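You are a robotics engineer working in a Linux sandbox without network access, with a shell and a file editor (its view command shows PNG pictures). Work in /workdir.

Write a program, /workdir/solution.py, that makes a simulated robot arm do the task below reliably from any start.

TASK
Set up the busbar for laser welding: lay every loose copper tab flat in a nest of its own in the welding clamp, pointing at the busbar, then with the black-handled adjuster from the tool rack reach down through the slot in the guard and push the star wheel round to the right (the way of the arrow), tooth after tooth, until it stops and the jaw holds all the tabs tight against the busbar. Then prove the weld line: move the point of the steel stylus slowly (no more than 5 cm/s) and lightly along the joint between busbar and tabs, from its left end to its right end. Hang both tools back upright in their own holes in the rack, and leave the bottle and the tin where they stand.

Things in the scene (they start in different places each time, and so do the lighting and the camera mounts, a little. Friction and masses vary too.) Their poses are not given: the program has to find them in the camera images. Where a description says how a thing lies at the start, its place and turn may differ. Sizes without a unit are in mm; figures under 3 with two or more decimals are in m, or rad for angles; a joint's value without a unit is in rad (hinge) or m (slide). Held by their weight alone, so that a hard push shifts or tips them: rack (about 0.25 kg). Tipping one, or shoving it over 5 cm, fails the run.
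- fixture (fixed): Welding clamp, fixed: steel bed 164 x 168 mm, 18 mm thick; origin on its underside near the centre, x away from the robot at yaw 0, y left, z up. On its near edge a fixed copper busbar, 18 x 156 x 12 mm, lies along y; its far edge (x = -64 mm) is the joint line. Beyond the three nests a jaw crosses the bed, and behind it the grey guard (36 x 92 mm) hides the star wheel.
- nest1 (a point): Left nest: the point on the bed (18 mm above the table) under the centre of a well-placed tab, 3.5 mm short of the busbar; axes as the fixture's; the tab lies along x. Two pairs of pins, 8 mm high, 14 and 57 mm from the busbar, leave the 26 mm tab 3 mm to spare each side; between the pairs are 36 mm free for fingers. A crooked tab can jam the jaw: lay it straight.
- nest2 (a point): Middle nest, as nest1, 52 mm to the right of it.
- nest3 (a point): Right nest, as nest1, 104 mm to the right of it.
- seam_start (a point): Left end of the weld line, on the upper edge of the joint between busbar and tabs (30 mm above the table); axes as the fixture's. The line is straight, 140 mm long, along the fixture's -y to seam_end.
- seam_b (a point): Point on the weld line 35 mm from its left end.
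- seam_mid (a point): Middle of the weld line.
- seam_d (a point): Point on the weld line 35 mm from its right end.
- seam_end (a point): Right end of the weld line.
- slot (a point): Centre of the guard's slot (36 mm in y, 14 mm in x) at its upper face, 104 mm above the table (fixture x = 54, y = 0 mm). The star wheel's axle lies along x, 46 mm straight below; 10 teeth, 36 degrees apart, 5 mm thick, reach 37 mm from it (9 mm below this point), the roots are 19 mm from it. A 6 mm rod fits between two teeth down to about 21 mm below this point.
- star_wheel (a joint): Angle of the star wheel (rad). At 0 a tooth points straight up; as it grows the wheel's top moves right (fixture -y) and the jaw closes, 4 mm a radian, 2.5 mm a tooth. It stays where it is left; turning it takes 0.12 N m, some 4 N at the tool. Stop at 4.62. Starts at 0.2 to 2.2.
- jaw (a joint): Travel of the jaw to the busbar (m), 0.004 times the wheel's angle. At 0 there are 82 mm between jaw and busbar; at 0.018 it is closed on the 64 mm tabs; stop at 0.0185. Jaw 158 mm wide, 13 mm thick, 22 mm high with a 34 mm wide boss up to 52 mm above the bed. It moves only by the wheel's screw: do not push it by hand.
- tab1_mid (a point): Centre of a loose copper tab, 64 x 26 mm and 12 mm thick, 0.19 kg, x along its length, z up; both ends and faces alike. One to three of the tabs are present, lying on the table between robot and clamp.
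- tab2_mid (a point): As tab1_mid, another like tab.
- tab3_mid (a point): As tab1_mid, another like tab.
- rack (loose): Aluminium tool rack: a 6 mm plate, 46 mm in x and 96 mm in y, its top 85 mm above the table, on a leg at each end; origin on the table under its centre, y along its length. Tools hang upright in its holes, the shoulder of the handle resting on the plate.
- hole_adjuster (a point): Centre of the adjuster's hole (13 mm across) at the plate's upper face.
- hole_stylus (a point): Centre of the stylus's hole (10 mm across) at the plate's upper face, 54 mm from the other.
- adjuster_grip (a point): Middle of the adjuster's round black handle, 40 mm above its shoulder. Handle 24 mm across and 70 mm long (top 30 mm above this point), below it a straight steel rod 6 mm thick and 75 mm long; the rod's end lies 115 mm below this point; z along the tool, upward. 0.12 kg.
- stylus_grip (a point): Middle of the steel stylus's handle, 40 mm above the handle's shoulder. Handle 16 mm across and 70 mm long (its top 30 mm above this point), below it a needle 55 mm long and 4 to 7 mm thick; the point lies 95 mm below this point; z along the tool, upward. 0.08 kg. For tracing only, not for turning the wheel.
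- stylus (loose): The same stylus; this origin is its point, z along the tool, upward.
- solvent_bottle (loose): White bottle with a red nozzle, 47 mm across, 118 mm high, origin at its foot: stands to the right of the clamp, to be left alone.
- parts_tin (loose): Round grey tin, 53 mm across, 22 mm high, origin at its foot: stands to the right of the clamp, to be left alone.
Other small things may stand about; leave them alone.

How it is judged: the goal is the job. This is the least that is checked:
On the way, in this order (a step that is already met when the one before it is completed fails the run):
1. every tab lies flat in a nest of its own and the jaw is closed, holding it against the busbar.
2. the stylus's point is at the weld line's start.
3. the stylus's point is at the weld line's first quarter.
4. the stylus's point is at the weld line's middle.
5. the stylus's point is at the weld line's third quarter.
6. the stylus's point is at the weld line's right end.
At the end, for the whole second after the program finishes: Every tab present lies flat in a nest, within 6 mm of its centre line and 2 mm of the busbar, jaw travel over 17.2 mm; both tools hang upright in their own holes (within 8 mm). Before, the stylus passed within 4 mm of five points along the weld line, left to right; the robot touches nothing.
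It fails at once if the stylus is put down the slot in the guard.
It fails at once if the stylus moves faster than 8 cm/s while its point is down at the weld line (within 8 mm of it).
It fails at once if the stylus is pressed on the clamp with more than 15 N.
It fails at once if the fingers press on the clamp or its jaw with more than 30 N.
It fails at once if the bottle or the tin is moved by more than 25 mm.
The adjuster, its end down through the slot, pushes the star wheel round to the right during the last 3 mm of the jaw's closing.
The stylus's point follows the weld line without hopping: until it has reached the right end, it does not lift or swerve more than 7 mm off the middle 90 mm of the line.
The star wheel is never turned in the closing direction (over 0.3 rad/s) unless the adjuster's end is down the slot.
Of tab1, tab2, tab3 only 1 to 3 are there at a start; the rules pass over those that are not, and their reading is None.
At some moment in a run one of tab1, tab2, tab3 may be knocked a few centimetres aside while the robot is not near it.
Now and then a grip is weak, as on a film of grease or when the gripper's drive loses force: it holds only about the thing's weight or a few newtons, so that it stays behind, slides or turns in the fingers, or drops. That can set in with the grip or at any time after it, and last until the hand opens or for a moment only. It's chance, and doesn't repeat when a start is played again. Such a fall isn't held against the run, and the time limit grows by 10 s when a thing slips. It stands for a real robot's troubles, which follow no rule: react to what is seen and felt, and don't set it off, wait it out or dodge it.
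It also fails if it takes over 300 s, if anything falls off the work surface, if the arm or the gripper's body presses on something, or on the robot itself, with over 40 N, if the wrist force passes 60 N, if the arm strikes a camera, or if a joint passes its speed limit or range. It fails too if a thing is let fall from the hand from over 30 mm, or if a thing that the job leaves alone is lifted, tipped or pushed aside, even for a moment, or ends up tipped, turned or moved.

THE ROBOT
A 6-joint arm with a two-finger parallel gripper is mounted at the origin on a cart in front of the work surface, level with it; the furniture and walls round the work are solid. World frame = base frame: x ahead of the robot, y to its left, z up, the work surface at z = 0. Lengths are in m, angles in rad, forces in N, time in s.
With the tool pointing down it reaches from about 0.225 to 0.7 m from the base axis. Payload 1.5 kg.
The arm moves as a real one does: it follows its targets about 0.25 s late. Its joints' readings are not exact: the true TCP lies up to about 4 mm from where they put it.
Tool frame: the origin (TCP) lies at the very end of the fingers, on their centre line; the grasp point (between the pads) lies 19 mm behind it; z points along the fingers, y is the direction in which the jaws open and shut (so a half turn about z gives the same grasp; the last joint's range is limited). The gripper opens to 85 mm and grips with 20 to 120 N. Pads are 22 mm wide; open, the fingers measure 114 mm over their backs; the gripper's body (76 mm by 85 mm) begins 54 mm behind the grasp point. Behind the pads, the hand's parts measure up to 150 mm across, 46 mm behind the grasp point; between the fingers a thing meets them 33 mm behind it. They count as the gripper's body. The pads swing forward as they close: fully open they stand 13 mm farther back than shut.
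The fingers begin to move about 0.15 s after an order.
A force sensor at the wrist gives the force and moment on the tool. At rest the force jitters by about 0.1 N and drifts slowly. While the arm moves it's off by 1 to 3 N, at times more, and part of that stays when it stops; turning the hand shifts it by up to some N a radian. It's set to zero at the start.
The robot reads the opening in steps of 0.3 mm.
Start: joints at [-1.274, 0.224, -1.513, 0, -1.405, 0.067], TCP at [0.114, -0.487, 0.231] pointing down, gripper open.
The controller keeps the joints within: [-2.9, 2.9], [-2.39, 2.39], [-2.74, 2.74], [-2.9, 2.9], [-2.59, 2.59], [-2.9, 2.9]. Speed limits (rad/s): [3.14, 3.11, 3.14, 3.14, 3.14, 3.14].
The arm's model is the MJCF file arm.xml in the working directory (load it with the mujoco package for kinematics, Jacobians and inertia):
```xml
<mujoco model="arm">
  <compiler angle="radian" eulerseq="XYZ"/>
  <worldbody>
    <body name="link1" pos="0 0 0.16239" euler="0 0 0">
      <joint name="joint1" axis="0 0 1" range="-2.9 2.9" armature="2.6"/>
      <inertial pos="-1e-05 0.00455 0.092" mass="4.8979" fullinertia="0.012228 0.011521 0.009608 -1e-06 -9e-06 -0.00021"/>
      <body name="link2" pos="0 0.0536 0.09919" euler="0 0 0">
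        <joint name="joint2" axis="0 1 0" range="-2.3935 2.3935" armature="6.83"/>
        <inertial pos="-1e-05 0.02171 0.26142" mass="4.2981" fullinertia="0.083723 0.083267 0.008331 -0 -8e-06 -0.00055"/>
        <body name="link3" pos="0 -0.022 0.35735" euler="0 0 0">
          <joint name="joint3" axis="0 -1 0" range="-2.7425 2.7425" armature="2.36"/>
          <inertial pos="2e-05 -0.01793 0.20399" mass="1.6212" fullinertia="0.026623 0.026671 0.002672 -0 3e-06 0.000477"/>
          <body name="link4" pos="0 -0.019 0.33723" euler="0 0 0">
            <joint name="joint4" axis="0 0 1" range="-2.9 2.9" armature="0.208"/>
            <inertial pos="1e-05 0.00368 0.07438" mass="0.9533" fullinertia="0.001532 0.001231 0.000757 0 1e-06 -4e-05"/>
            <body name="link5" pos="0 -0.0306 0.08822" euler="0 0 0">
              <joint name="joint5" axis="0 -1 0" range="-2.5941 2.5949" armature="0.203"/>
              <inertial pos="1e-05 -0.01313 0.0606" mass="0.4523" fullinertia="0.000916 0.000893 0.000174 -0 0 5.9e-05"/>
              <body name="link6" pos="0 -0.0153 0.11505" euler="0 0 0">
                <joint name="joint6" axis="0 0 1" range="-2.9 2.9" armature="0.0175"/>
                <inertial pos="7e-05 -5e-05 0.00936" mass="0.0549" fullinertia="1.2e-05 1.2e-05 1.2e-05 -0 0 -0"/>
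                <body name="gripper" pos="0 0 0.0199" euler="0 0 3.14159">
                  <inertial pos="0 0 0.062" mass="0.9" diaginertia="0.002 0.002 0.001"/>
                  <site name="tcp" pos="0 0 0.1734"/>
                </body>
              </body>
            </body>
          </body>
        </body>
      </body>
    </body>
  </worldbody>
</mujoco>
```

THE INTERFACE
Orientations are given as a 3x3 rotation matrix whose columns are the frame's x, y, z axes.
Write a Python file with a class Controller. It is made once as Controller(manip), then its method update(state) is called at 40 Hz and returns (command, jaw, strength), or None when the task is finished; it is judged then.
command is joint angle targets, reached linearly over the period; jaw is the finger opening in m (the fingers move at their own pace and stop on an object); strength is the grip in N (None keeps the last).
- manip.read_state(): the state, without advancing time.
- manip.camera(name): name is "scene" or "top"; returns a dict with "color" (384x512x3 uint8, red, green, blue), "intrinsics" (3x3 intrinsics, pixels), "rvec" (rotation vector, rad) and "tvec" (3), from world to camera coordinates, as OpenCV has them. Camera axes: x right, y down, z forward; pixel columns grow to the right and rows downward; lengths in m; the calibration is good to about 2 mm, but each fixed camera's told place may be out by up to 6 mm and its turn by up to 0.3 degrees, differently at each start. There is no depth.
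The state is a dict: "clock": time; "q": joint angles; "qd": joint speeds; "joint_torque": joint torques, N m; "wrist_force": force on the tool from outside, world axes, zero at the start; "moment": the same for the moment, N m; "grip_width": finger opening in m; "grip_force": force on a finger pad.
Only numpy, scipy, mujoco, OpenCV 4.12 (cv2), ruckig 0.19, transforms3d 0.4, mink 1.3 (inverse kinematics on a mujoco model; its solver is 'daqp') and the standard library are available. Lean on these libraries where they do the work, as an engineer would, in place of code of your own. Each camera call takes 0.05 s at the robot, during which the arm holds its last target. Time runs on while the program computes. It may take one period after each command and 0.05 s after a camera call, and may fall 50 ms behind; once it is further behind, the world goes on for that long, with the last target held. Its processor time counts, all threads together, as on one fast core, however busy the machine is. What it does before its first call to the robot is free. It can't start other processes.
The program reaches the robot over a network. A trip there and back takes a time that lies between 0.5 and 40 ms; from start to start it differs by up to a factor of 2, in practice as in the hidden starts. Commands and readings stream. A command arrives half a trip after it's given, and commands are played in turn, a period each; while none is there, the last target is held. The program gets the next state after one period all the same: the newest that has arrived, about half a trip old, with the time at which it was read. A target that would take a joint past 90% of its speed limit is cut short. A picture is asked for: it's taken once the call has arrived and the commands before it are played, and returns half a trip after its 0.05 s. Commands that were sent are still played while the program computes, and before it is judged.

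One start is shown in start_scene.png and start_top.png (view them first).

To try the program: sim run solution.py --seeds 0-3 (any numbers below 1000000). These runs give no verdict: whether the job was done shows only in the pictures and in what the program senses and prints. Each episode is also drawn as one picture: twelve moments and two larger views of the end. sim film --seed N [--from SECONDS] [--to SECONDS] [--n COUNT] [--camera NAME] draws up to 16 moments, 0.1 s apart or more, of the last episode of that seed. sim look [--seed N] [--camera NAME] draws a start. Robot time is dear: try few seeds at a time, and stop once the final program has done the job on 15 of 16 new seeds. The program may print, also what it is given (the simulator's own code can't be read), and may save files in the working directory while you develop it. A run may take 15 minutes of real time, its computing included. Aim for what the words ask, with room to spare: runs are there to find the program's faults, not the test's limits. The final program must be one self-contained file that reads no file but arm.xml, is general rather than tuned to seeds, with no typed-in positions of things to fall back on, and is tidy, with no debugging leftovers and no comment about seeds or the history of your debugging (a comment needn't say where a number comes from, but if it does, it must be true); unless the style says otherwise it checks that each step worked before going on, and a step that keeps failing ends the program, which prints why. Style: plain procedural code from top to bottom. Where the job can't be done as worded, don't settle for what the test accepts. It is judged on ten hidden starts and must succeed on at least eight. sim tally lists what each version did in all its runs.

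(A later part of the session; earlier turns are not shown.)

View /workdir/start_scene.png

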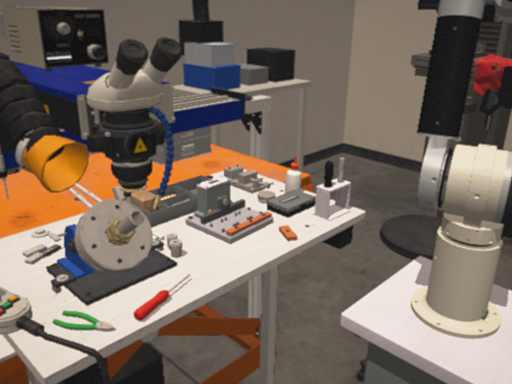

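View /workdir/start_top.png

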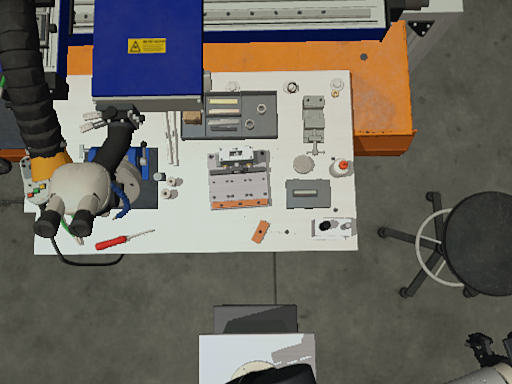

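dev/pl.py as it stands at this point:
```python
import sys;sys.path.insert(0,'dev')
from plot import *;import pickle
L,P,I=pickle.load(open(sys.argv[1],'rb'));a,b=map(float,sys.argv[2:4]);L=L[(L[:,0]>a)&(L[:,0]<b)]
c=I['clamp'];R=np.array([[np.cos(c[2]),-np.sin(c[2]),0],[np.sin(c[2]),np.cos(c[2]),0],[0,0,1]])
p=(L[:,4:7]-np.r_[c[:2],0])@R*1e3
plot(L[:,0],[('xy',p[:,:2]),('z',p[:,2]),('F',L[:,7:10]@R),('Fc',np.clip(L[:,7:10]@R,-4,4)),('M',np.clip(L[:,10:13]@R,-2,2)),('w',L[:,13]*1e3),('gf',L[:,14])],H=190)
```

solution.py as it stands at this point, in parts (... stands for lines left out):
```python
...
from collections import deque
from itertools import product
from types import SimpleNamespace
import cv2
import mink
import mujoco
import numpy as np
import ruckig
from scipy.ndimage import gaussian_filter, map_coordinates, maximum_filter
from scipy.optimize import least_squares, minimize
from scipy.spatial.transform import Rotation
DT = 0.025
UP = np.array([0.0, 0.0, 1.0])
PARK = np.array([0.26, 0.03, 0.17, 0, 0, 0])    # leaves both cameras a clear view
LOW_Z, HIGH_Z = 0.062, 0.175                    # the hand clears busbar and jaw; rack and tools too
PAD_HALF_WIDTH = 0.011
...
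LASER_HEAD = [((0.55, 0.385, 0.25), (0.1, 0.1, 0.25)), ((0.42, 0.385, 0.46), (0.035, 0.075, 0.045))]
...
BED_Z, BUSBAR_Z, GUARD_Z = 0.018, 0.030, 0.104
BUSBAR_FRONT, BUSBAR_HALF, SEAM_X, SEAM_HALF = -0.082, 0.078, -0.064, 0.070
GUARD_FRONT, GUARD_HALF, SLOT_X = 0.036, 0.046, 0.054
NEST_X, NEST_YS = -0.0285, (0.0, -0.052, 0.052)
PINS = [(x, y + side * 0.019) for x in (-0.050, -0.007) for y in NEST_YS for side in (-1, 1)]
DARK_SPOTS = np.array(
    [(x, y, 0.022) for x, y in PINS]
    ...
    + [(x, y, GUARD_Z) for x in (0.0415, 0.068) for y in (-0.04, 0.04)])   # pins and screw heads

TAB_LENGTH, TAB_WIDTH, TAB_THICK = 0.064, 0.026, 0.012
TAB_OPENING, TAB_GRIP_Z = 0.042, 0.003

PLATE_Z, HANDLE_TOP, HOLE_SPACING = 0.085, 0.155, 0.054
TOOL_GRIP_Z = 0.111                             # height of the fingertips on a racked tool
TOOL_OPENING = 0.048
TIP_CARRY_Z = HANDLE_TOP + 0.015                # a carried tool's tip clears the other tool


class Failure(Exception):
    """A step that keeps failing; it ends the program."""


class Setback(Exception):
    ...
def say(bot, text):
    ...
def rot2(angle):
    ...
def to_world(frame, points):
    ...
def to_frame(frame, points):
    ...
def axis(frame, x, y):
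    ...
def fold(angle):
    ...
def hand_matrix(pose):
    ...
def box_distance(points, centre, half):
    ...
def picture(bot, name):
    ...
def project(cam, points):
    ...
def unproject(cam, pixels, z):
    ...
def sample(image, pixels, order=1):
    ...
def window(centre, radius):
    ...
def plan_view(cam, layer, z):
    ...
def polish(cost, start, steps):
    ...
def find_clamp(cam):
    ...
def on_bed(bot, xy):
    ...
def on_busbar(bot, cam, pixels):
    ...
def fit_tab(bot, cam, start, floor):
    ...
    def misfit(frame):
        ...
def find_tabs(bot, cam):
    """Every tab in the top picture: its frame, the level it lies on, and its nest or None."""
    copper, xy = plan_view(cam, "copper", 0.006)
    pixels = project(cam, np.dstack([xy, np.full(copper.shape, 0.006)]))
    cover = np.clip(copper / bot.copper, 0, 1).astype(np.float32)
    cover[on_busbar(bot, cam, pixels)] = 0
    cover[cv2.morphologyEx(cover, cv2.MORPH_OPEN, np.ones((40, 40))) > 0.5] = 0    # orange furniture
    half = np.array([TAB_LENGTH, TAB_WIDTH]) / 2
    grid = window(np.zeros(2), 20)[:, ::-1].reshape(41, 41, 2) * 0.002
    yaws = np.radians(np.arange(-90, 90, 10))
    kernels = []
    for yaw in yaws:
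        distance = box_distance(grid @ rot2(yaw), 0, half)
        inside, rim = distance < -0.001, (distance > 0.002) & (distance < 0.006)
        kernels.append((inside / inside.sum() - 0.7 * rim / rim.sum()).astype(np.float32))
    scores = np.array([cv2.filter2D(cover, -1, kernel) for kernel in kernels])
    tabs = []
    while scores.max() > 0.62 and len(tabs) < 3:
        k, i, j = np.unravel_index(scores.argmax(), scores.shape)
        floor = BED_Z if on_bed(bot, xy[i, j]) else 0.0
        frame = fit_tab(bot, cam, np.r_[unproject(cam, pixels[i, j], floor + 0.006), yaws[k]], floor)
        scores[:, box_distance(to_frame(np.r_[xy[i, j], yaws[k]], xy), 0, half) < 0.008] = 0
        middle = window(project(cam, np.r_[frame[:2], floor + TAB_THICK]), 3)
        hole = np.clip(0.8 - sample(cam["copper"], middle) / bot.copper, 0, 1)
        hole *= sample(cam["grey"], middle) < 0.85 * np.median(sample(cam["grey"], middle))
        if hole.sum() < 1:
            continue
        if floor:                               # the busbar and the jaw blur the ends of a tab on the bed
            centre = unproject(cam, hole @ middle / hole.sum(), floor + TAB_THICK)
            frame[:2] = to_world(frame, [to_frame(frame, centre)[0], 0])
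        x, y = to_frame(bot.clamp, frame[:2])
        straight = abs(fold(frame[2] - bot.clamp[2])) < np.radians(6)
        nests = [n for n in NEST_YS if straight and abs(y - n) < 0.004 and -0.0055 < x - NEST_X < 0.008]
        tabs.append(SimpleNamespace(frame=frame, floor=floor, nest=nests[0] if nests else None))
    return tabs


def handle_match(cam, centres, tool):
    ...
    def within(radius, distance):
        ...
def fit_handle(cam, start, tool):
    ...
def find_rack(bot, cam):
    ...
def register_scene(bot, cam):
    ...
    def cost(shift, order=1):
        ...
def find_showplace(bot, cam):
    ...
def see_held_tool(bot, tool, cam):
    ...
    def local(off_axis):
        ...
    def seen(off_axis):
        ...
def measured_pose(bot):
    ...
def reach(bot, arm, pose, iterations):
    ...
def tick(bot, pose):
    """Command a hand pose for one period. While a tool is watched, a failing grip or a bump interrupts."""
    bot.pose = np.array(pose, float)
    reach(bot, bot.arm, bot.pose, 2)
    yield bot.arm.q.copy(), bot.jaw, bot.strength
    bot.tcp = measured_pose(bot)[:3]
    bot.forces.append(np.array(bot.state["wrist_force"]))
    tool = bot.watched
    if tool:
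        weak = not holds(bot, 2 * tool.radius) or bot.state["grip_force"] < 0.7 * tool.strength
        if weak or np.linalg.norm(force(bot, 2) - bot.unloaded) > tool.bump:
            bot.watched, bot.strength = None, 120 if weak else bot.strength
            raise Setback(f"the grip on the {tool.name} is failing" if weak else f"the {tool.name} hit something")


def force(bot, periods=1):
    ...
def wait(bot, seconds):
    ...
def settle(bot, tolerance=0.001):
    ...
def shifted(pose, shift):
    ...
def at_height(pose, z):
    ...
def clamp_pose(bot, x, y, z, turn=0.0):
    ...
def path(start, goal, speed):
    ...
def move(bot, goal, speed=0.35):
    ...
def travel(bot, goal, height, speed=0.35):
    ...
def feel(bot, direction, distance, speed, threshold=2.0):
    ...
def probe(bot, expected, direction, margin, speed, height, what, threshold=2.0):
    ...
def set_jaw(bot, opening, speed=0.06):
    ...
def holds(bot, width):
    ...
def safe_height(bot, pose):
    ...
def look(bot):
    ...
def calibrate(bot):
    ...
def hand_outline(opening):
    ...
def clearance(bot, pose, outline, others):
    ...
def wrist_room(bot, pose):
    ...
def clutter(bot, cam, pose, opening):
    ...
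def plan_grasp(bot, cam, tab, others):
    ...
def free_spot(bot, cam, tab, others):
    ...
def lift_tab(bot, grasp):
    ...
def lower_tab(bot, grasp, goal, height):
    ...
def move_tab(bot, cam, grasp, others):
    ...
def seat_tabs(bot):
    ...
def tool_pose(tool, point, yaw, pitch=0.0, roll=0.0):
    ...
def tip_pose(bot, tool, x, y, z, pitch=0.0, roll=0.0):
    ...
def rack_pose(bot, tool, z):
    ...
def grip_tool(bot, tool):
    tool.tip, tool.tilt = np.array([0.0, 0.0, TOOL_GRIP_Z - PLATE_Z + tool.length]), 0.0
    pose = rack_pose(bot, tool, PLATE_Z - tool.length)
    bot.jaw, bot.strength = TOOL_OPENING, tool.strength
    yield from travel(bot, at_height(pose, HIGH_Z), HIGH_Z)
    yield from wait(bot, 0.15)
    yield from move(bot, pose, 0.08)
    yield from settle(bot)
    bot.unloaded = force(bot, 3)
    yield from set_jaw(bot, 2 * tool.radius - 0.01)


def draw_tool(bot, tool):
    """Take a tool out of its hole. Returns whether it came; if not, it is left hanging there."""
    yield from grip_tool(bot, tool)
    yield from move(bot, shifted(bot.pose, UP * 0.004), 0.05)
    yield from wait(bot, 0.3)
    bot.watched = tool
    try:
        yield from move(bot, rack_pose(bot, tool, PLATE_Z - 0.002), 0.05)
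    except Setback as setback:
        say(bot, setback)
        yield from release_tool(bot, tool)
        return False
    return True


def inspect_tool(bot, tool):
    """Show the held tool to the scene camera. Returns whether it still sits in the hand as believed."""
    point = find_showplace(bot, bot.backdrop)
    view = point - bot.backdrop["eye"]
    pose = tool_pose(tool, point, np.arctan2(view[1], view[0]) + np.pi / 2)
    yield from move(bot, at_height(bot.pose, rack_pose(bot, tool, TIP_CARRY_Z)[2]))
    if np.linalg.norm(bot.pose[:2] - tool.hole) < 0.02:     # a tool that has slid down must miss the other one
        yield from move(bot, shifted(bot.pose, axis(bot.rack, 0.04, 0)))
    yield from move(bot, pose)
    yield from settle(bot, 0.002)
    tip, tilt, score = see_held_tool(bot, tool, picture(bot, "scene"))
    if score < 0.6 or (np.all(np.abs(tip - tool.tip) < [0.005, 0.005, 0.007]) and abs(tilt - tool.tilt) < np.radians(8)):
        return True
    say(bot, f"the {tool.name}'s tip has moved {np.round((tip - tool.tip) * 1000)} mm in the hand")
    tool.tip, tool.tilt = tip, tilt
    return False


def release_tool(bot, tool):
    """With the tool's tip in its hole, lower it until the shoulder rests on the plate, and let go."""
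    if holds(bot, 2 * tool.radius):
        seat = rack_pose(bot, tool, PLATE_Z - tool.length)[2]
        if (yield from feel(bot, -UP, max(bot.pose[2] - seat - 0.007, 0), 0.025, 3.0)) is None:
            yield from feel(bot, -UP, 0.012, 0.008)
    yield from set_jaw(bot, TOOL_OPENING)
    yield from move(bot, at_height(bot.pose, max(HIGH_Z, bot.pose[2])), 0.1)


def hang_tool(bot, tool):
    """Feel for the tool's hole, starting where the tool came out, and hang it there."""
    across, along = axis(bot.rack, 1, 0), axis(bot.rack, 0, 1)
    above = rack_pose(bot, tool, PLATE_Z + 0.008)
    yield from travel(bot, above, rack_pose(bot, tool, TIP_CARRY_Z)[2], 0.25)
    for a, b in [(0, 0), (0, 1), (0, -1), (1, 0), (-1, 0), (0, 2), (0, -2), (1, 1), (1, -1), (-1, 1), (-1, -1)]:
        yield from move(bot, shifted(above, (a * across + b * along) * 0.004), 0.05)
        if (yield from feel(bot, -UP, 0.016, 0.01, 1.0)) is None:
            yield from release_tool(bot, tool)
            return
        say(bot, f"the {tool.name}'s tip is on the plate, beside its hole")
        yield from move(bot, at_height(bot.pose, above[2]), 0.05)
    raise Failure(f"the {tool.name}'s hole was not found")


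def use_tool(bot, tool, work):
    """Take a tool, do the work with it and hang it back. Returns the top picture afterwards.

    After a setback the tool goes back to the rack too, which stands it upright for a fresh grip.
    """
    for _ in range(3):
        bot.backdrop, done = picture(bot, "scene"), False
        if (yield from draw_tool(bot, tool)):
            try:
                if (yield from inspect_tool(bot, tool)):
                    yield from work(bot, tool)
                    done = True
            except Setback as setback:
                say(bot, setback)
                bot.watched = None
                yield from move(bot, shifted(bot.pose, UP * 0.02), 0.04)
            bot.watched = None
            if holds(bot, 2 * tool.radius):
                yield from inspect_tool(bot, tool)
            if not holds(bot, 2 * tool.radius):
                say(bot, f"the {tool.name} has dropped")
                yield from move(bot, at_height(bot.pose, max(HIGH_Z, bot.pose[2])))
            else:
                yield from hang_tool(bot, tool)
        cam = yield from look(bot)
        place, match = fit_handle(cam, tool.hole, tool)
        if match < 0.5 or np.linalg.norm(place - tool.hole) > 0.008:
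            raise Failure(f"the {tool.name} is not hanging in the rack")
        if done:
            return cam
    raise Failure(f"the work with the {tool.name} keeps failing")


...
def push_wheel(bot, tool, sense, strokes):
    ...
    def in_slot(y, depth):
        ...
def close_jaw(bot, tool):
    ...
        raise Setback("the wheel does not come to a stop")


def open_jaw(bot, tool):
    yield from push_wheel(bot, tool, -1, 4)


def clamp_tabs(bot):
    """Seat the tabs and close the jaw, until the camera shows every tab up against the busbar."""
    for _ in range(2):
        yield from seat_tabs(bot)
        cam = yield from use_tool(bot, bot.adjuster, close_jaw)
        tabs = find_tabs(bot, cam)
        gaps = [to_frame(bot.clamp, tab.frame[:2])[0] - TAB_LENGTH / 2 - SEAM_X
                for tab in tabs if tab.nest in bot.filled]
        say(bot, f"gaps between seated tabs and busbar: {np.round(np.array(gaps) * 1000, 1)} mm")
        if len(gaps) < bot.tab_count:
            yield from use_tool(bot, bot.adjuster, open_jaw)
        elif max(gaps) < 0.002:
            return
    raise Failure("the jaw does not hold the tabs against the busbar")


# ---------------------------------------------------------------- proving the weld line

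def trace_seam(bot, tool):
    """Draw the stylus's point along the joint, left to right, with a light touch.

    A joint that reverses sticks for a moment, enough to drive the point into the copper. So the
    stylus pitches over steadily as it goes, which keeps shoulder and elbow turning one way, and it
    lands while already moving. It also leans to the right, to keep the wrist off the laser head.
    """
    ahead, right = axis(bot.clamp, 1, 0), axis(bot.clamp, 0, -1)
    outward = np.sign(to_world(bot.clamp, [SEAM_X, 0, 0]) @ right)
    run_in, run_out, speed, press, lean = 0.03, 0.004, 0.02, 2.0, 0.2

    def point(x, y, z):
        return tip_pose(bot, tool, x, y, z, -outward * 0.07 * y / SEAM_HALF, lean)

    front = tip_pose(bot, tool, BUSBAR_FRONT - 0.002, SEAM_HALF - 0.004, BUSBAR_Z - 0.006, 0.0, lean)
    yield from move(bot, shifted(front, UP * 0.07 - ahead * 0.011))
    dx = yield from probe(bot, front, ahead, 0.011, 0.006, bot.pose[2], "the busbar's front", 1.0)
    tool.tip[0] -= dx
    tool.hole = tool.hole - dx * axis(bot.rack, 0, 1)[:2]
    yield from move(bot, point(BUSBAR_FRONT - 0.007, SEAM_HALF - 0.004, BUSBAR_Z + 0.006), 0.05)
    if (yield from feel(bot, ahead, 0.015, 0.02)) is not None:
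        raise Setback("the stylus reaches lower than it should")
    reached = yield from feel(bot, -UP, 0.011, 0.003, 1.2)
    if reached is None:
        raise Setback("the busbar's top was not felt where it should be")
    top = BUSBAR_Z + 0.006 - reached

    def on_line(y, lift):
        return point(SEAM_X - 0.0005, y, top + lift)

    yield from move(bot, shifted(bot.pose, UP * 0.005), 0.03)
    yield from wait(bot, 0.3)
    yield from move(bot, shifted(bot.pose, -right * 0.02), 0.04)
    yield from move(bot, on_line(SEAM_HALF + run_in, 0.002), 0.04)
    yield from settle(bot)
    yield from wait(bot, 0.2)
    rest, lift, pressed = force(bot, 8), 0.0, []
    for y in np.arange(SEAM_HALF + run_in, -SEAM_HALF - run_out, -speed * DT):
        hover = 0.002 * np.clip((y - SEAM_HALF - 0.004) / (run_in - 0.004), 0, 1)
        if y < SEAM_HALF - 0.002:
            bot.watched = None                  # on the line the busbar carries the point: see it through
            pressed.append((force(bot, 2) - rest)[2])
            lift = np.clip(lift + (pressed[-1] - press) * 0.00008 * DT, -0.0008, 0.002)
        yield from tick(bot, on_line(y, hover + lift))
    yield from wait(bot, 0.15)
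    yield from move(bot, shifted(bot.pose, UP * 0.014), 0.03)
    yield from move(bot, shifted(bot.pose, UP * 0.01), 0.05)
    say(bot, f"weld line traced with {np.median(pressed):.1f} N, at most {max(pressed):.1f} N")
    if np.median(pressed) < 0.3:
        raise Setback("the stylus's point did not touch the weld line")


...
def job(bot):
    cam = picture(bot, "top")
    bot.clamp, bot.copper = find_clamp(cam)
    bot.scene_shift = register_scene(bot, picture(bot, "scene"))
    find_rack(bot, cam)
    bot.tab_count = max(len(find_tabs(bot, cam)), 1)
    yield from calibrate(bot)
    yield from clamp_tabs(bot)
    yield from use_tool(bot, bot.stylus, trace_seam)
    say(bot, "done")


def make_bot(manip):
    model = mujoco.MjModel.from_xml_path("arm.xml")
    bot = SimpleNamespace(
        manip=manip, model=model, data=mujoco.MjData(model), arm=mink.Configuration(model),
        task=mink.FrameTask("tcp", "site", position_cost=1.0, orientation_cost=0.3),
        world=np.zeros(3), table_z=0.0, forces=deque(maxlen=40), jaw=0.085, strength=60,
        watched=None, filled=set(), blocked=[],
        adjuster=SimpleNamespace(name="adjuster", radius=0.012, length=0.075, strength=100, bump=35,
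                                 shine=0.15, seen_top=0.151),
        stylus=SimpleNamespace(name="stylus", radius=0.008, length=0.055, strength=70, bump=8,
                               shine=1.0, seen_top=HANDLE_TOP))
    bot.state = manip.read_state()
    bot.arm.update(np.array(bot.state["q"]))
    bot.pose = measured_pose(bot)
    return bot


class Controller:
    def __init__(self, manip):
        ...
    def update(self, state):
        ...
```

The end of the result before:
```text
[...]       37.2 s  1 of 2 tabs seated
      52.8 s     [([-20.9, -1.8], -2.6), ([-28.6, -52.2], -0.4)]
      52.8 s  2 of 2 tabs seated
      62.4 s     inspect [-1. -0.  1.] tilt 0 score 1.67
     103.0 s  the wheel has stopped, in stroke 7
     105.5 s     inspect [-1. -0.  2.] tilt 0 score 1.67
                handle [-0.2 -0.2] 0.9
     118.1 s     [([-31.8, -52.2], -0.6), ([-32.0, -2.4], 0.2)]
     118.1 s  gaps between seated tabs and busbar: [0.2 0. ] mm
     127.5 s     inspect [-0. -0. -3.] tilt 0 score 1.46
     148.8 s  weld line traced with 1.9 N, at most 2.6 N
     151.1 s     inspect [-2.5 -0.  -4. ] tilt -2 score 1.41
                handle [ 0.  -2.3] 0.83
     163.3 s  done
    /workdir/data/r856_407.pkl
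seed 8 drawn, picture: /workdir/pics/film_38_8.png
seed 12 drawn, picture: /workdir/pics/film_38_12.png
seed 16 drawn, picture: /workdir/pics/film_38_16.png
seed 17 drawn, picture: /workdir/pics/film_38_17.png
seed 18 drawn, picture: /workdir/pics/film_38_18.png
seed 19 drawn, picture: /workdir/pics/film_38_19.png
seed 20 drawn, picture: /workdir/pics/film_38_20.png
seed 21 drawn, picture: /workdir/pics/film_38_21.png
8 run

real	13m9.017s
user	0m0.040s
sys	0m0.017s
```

```bash
cd /workdir; python dev/pl.py data/r758_989.pkl 58 86; cp /tmp/p.png /tmp/q.png; python dev/pl.py data/r832_945.pkl 110 166
```

View /tmp/q.png

View /tmp/p.png

View /workdir/pics/film_38_20.png

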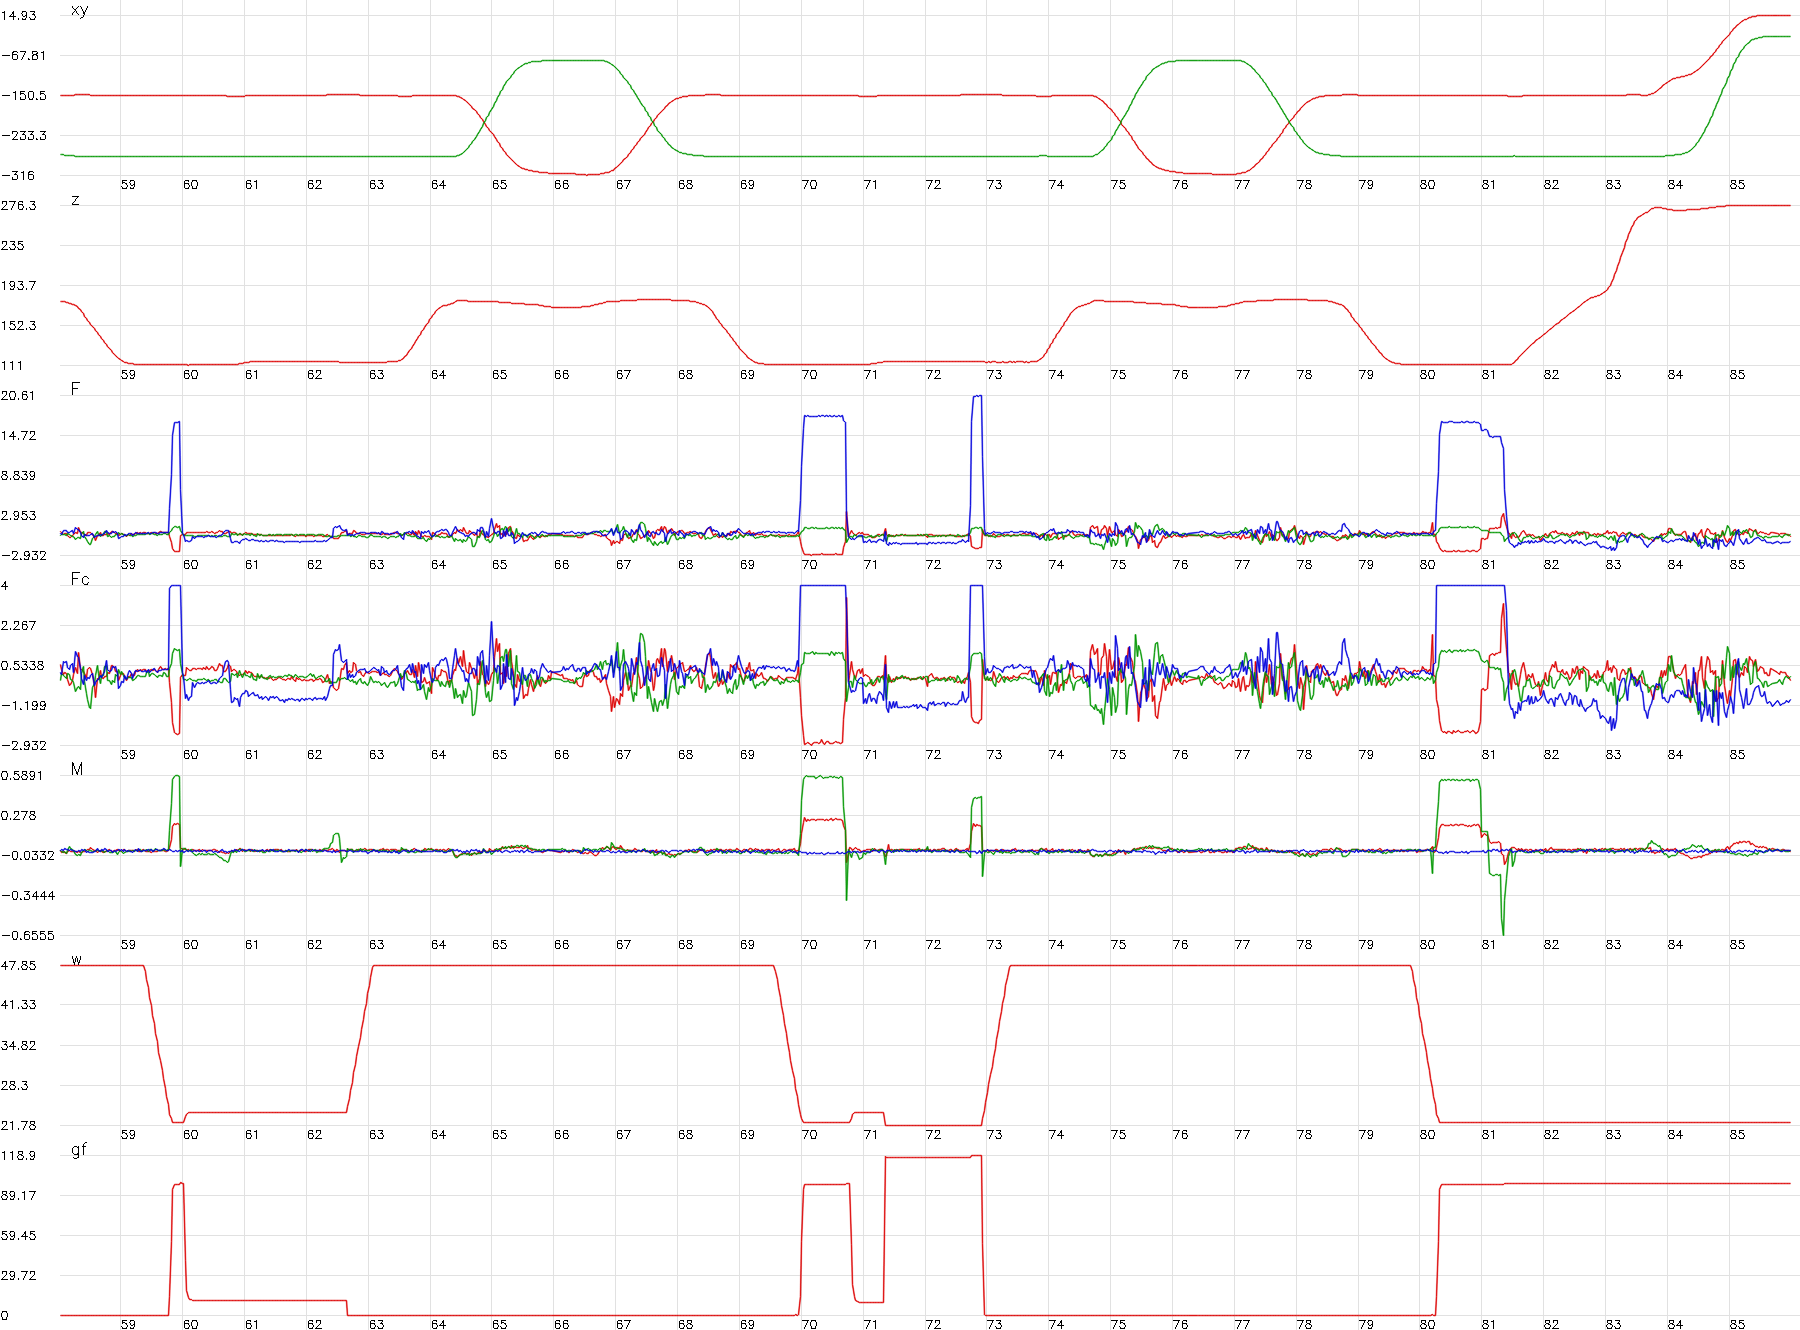

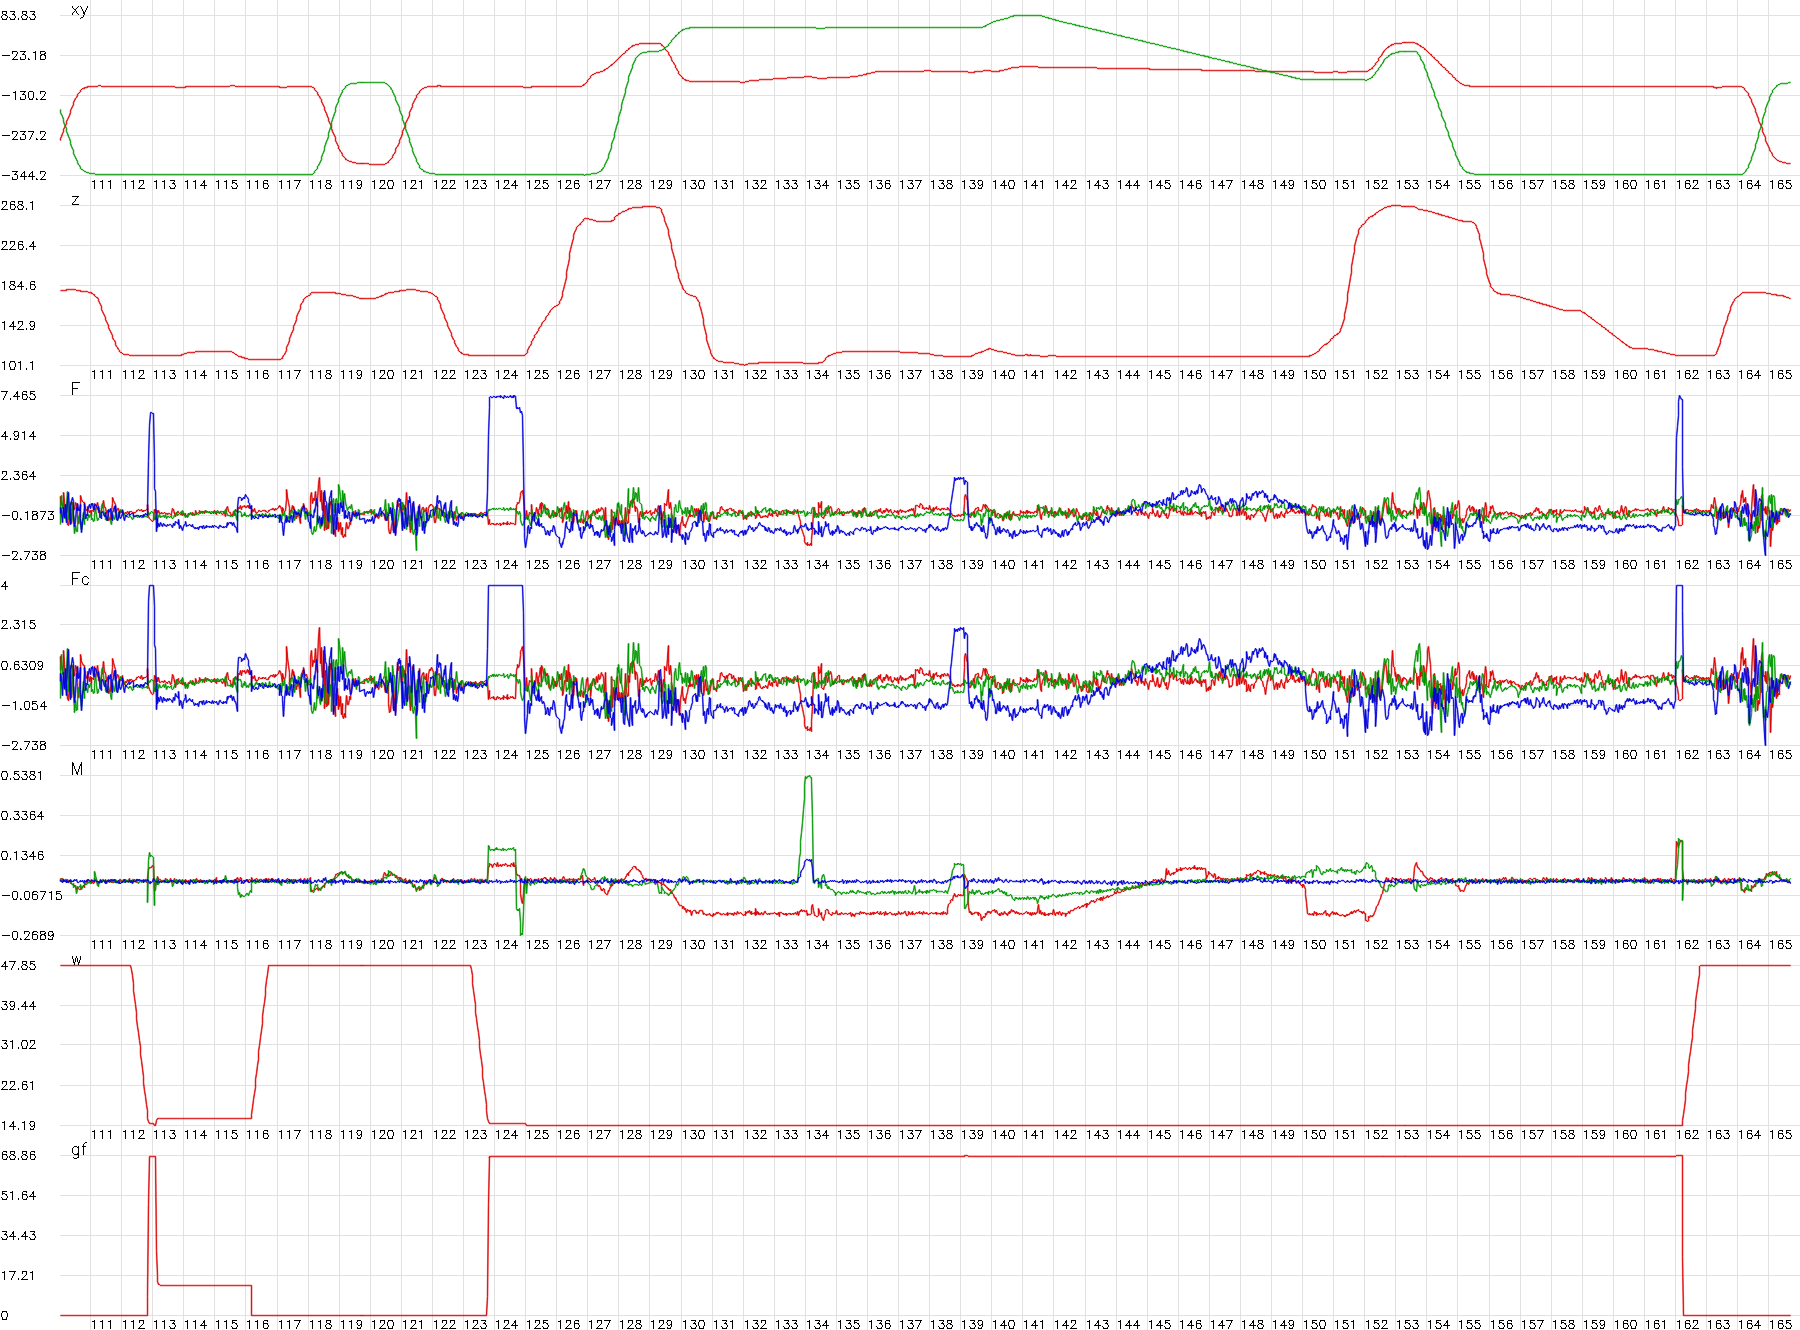

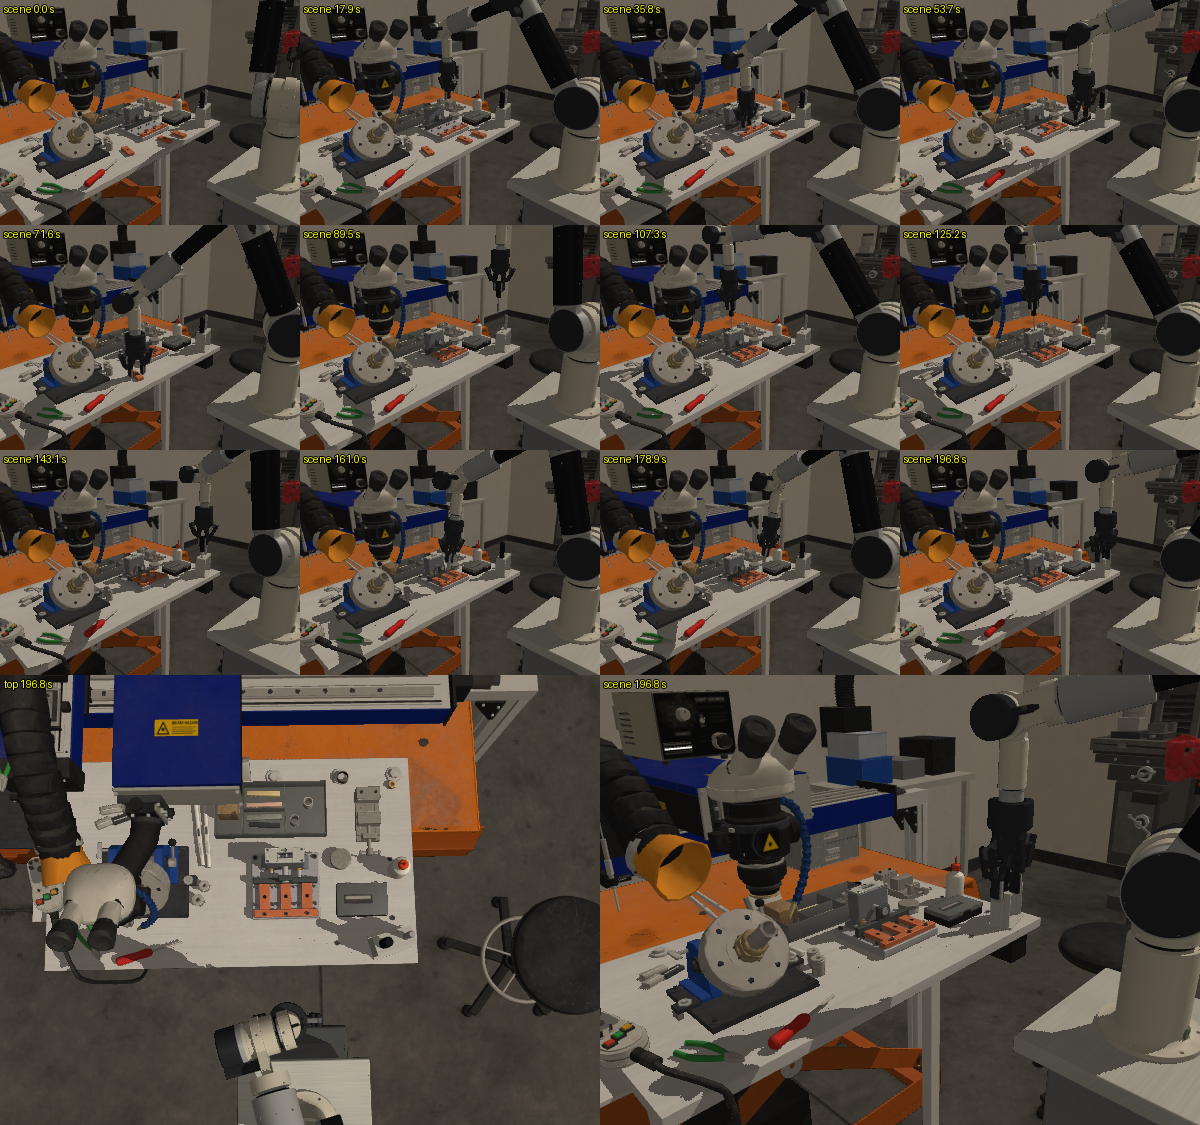

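```bash
cd /workdir; cp solution.py dev/v4.py; python - <<'E'
exec(open('dev/ed.py').read())
rep("bot.watched, bot.strength = None, 120 if weak else bot.strength","bot.watched = None")
rep("< np.radians(6)\n        nests","< np.radians(2.5)\n        nests")
repfn('draw_tool','''
def draw_tool(bot, tool):
    """Lift a tool straight out of its hole. Returns whether it came; if not, it is hung back."""
    yield from grip_tool(bot, tool)
    bot.watched = tool
    try:
        yield from move(bot, rack_pose(bot, tool, PLATE_Z), 0.05)
        yield from move(bot, rack_pose(bot, tool, TIP_CARRY_Z), 0.2)
    except Setback as setback:
        say(bot, setback)
        yield from wait(bot, 0.2)
        above = rack_pose(bot, tool, PLATE_Z + 0.008)
        if holds(bot, 2 * tool.radius) and bot.pose[2] > above[2]:
            yield from move(bot, above, 0.1)
        yield from release_tool(bot, tool)
        return False
    bot.watched = None
    return True
''')
rep('''    bot.unloaded = force(bot, 3)
    yield from set_jaw(bot, 2 * tool.radius - 0.01)
''','''    bot.unloaded = force(bot, 3)
    yield from set_jaw(bot, 2 * tool.radius - 0.01)
    yield from move(bot, shifted(bot.pose, UP * 0.004), 0.05)   # closing pads press the tool on the plate
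    yield from wait(bot, 0.3)
''')
repfn('release_tool','''
def release_tool(bot, tool):
    """With the tool's tip in its hole, lower it until the shoulder rests on the plate, and let go."""
    seat, centre = rack_pose(bot, tool, PLATE_Z - tool.length)[2], bot.pose
    for a, b in SEARCH[:5]:                     # the needle's thicker part may catch on the hole's rim
        if not holds(bot, 2 * tool.radius):
            break
        if a or b:
            yield from move(bot, at_height(shifted(centre, axis(bot.rack, a, b) * 0.002), bot.pose[2] + 0.003), 0.03)
        if (yield from feel(bot, -UP, max(bot.pose[2] - seat - 0.007, 0), 0.025, 3.0)) is None:
            yield from feel(bot, -UP, 0.012, 0.008)
        if bot.pose[2] < seat + 0.012:
            break
    yield from set_jaw(bot, TOOL_OPENING)
    yield from move(bot, at_height(bot.pose, max(HIGH_Z, bot.pose[2])), 0.1)
''')
rep('''    across, along = axis(bot.rack, 1, 0), axis(bot.rack, 0, 1)
    above = rack''','''    above = rack''')
rep("in [(0, 0), (0, 1), (0, -1), (1, 0), (-1, 0), (0, 2), (0, -2), (1, 1), (1, -1), (-1, 1), (-1, -1)]:","in SEARCH:")
rep("(a * across + b * along) * 0.004","axis(bot.rack, a, b) * 0.004")
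rep("TOOL_OPENING = 0.048\n","""TOOL_OPENING = 0.048
SEARCH = [(0, 0), (0, 1), (0, -1), (1, 0), (-1, 0), (0, 2), (0, -2), (1, 1), (1, -1), (-1, 1), (-1, -1)]
""")
rep('''    for _ in range(3):
        bot.backdrop''','''    for _ in range(5):
        bot.backdrop''')
rep('''                if (yield from inspect_tool(bot, tool)):
                    yield from work(bot, tool)
''','''                if (yield from inspect_tool(bot, tool)):
                    bot.watched = tool
                    yield from work(bot, tool)
''')
rep('''            if holds(bot, 2 * tool.radius):
                yield from inspect_tool(bot, tool)
            if not holds(bot, 2 * tool.radius):
                say(bot, f"the {tool.name} has dropped")
                yield from move(bot, at_height(bot.pose, max(HIGH_Z, bot.pose[2])))
            else:
                yield from hang_tool(bot, tool)
''','''            if holds(bot, 2 * tool.radius):
                yield from inspect_tool(bot, tool)
            if holds(bot, 2 * tool.radius):
                yield from hang_tool(bot, tool)
            else:
                say(bot, f"the {tool.name} has dropped")
                yield from move(bot, at_height(bot.pose, max(HIGH_Z, bot.pose[2])))
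''')
rep('''    if score < 0.6 or (np.all(np.abs(tip - tool.tip) < [0.005, 0.005, 0.007]) and abs(tilt - tool.tilt) < np.radians(8)):
        return True
''','''    tip += tool.unseen * np.array([np.sin(tilt), 0, np.cos(tilt)])
    if score < 0.6 or np.all(np.abs(tip - tool.tip) < [0.007, 0.007, 0.0055]):
        return True
''')
rep("shine=0.15, seen_top=0.151","shine=0.15, seen_top=0.151, unseen=-0.0015")
rep("shine=1.0, seen_top=HANDLE_TOP","shine=1.0, seen_top=HANDLE_TOP, unseen=0.003")
rep("tool.hole = tool.hole - dx * axis(bot.rack, 0, 1)[:2]","tool.hole = tool.hole - axis(bot.rack, 0, np.clip(dx, -0.003, 0.003))[:2]   # where the point came from")
rep("top = BUSBAR_Z + 0.006 - reached","top = BUSBAR_Z + 0.006 - reached - 0.00015")
repfn('clamp_tabs','''
def clamp_tabs(bot):
    """Seat the tabs and close the jaw, until the camera shows every tab up against the busbar."""
    for attempt in range(2):
        if attempt:
            yield from use_tool(bot, bot.adjuster, open_jaw)
        yield from seat_tabs(bot)
        cam = yield from use_tool(bot, bot.adjuster, close_jaw)
        gaps = {tab.nest: to_frame(bot.clamp, tab.frame[:2])[0] - TAB_LENGTH / 2 - SEAM_X
                for tab in find_tabs(bot, cam)}
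        bot.filled = {nest for nest in bot.filled if gaps.get(nest, np.inf) < 0.002}
        say(bot, f"{len(bot.filled)} of {bot.tab_count} tabs tight against the busbar")
        if len(bot.filled) == bot.tab_count:
            return
    raise Failure("the jaw does not hold the tabs against the busbar")
''')
save()
E
cat > dev/inj.py <<'E'

# ---- fault injection
_n={'grip':0,'tab':0}
def _crooked_draw(bot,tool,tilt,slide):
    tool.tilt=tilt;L=TOOL_GRIP_Z-PLATE_Z+tool.length+0.019+slide
    tool.tip=np.array([L*np.sin(tilt),0,L*np.cos(tilt)-0.019])
    pose=rack_pose(bot,tool,PLATE_Z-tool.length);bot.jaw,bot.strength=TOOL_OPENING,tool.strength
    yield from travel(bot,at_height(pose,HIGH_Z),HIGH_Z);yield from wait(bot,.2)
    yield from move(bot,pose,.08);yield from settle(bot);bot.unloaded=force(bot,3)
    yield from set_jaw(bot,2*tool.radius-.01)
    yield from move(bot,rack_pose(bot,tool,PLATE_Z),.05);yield from move(bot,rack_pose(bot,tool,TIP_CARRY_Z+.02),.2)
    say(bot,f'INJECT true tip {np.round(tool.tip*1e3)} tilt {np.degrees(tilt):.0f}')
    tool.tip,tool.tilt=np.array([0,0,TOOL_GRIP_Z-PLATE_Z+tool.length]),0.
    yield from move(bot,rack_pose(bot,tool,TIP_CARRY_Z+.02),.1)
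    return True
_dt=draw_tool
def draw_tool(bot,tool):
    if getattr(tool,'fault',None):
        f=tool.fault.pop();return (yield from _crooked_draw(bot,tool,*f))
    return (yield from _dt(bot,tool))
def _nothing(bot,tool): yield from wait(bot,.1)
def _start(bot):
    cam = picture(bot, "top");bot.clamp, bot.copper = find_clamp(cam)
    bot.scene_shift = register_scene(bot, picture(bot, "scene"));find_rack(bot, cam)
    bot.tab_count = max(len(find_tabs(bot, cam)), 1)
    yield from calibrate(bot)
E
cat > dev/injA.py <<'E'
def job(bot):
    yield from _start(bot)
    yield from look(bot)
    bot.stylus.fault=[(-.25,.008),(.15,.02)];bot.adjuster.fault=[(.22,.015)]
    yield from use_tool(bot,bot.adjuster,_nothing)
    yield from use_tool(bot,bot.stylus,_nothing)
    say(bot,'ok')
E
cat > dev/injB.py <<'E'
_lt=lower_tab
_drops=[(0.0,0.0,0.0,0.012),(0.012,-0.02,1.2,0.025),(-0.018,0.02,0.45,0.03)]
def lower_tab(bot,grasp,goal,height):
    if _drops and on_bed(bot,goal[:2]):
        x,y,a,z=_drops.pop();yield from travel(bot,goal+[x,y,z,a,0,0],LOW_Z);yield from settle(bot);raise Setback('INJECT drop')
    return (yield from _lt(bot,grasp,goal,height))
def job(bot):
    yield from _start(bot)
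    yield from seat_tabs(bot)
    yield from use_tool(bot,bot.adjuster,close_jaw)
    yield from use_tool(bot,bot.adjuster,open_jaw)
    say(bot,'ok')
E
mv data/r*.pkl data/old; cat solution.py dev/wrap.py dev/inj.py dev/injA.py > dev/runA.py; cat solution.py dev/wrap.py dev/inj.py dev/injB.py > dev/runB.py
(sim run dev/runA.py --seeds 15 > /tmp/A.txt 2>&1; sim run dev/runB.py --seeds 9 >/tmp/B.txt 2>&1); cat /tmp/A.txt /tmp/B.txt
```

```text
seed 15: ran (153.35 s, 1.75 s of it while the program computed)
  peaks (forces smoothed over 0.04 s; joint_speed as a share of its limit): {'wrist_N': 18.65, 'joint_speed': 0.87}
  printed:
       0.0 s     [([-165.0, 30.1], -3.8), ([-137.8, -108.6], -85.4)]
      23.2 s  arm and camera differ by [ 0.8 -1.4 -0.4] mm and -0.12 degrees
      31.8 s  INJECT true tip [ 29.   0. 113.] tilt 13
      35.5 s     inspect [26.5  0.  14.4] tilt 12 score 1.62
      35.5 s  the adjuster's tip has moved [26.  0. 13.] mm in the hand
      37.2 s     inspect [2.3 0.  1.1] tilt 12 score 1.67
                handle [-0.   2.1] 0.91
      59.3 s     inspect [0.4 0.  2.1] tilt 3 score 1.61
      59.5 s     inspect [-0. -0.  2.] tilt 0 score 1.65
                handle [-0.5  2. ] 0.92
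      78.5 s  INJECT true tip [ 18.   0. 100.] tilt 9
      82.1 s     inspect [15.1  0.  15. ] tilt 7 score 1.60
      82.1 s  the stylus's tip has moved [16.  0. 18.] mm in the hand
      83.5 s     inspect [-0.4  0.  -1.8] tilt 4 score 1.36
                handle [-0.2  1.3] 0.9
     101.8 s  INJECT true tip [-27.   0.  86.] tilt -14
     105.9 s     inspect [-26.   -0.    1.8] tilt -16 score 1.25
     105.9 s  the stylus's tip has moved [-27.   0.   5.] mm in the hand
     107.5 s     inspect [ 1.1 -0.  -2.8] tilt -12 score 1.39
                handle [-1.3 -0.6] 0.92
     124.8 s  the grip on the stylus is failing
                handle [ 1.1 -1.5] 0.91
     139.4 s     inspect [-3.6 -0.  -2.1] tilt -2 score 1.26
     139.6 s     inspect [-4.7 -0.  -2.1] tilt -4 score 1.34
                handle [-0.7 -1.5] 0.91
     151.9 s  ok
    /workdir/data/r831_590.pkl
seed 15 drawn, picture: /workdir/pics/film_39_15.png
1 run
seed 9: ran (241.71 s, 3.22 s of it while the program computed)
  peaks (forces smoothed over 0.04 s; joint_speed as a share of its limit): {'wrist_N': 16.92, 'joint_speed': 0.76}
  printed:
       0.0 s     [([-154.4, 100.6], -14.6)]
      22.2 s  arm and camera differ by [-6.5  1.7 -0.4] mm and 0.49 degrees
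      24.2 s     [([-154.4, 100.6], -14.6)]
      24.2 s  0 of 1 tabs seated
      33.0 s  INJECT drop
      35.6 s     [([-37.9, 23.0], 33.5)]
      35.6 s  0 of 1 tabs seated
      51.2 s     [([-174.9, -4.6], 34.3)]
      51.2 s  0 of 1 tabs seated
      60.6 s  INJECT drop
      63.6 s     [([-24.9, -18.7], 71.2)]
      63.6 s  0 of 1 tabs seated
      71.8 s  the grip on the tab is failing
      74.9 s     [([-28.8, -27.7], 71.0)]
      74.9 s  0 of 1 tabs seated
      90.8 s     [([-153.8, -19.6], 71.3)]
      90.8 s  0 of 1 tabs seated
     100.8 s  INJECT drop
     103.9 s     [([-24.9, -1.0], -1.1)]
     103.9 s  0 of 1 tabs seated
     116.8 s     [([-29.2, 0.1], 0.4)]
     116.8 s  1 of 1 tabs seated
     126.5 s     inspect [1.2 0.  2. ] tilt 2 score 1.71
     160.9 s  the wheel has stopped, in stroke 5
     163.3 s     inspect [1.4 0.  2.1] tilt 3 score 1.72
                handle [0.2 0. ] 0.89
     181.2 s  the grip on the adjuster is failing
                handle [ 1.  -0.2] 0.89
     196.2 s     inspect [0.8 0.  2.1] tilt -2 score 1.69
     227.6 s     inspect [1.2 0.  2. ] tilt 2 score 1.70
                handle [ 0.3 -0.1] 0.9
     240.3 s  ok
    /workdir/data/r936_276.pkl
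seed 9 drawn, picture: /workdir/pics/film_40_9.png
1 run
```

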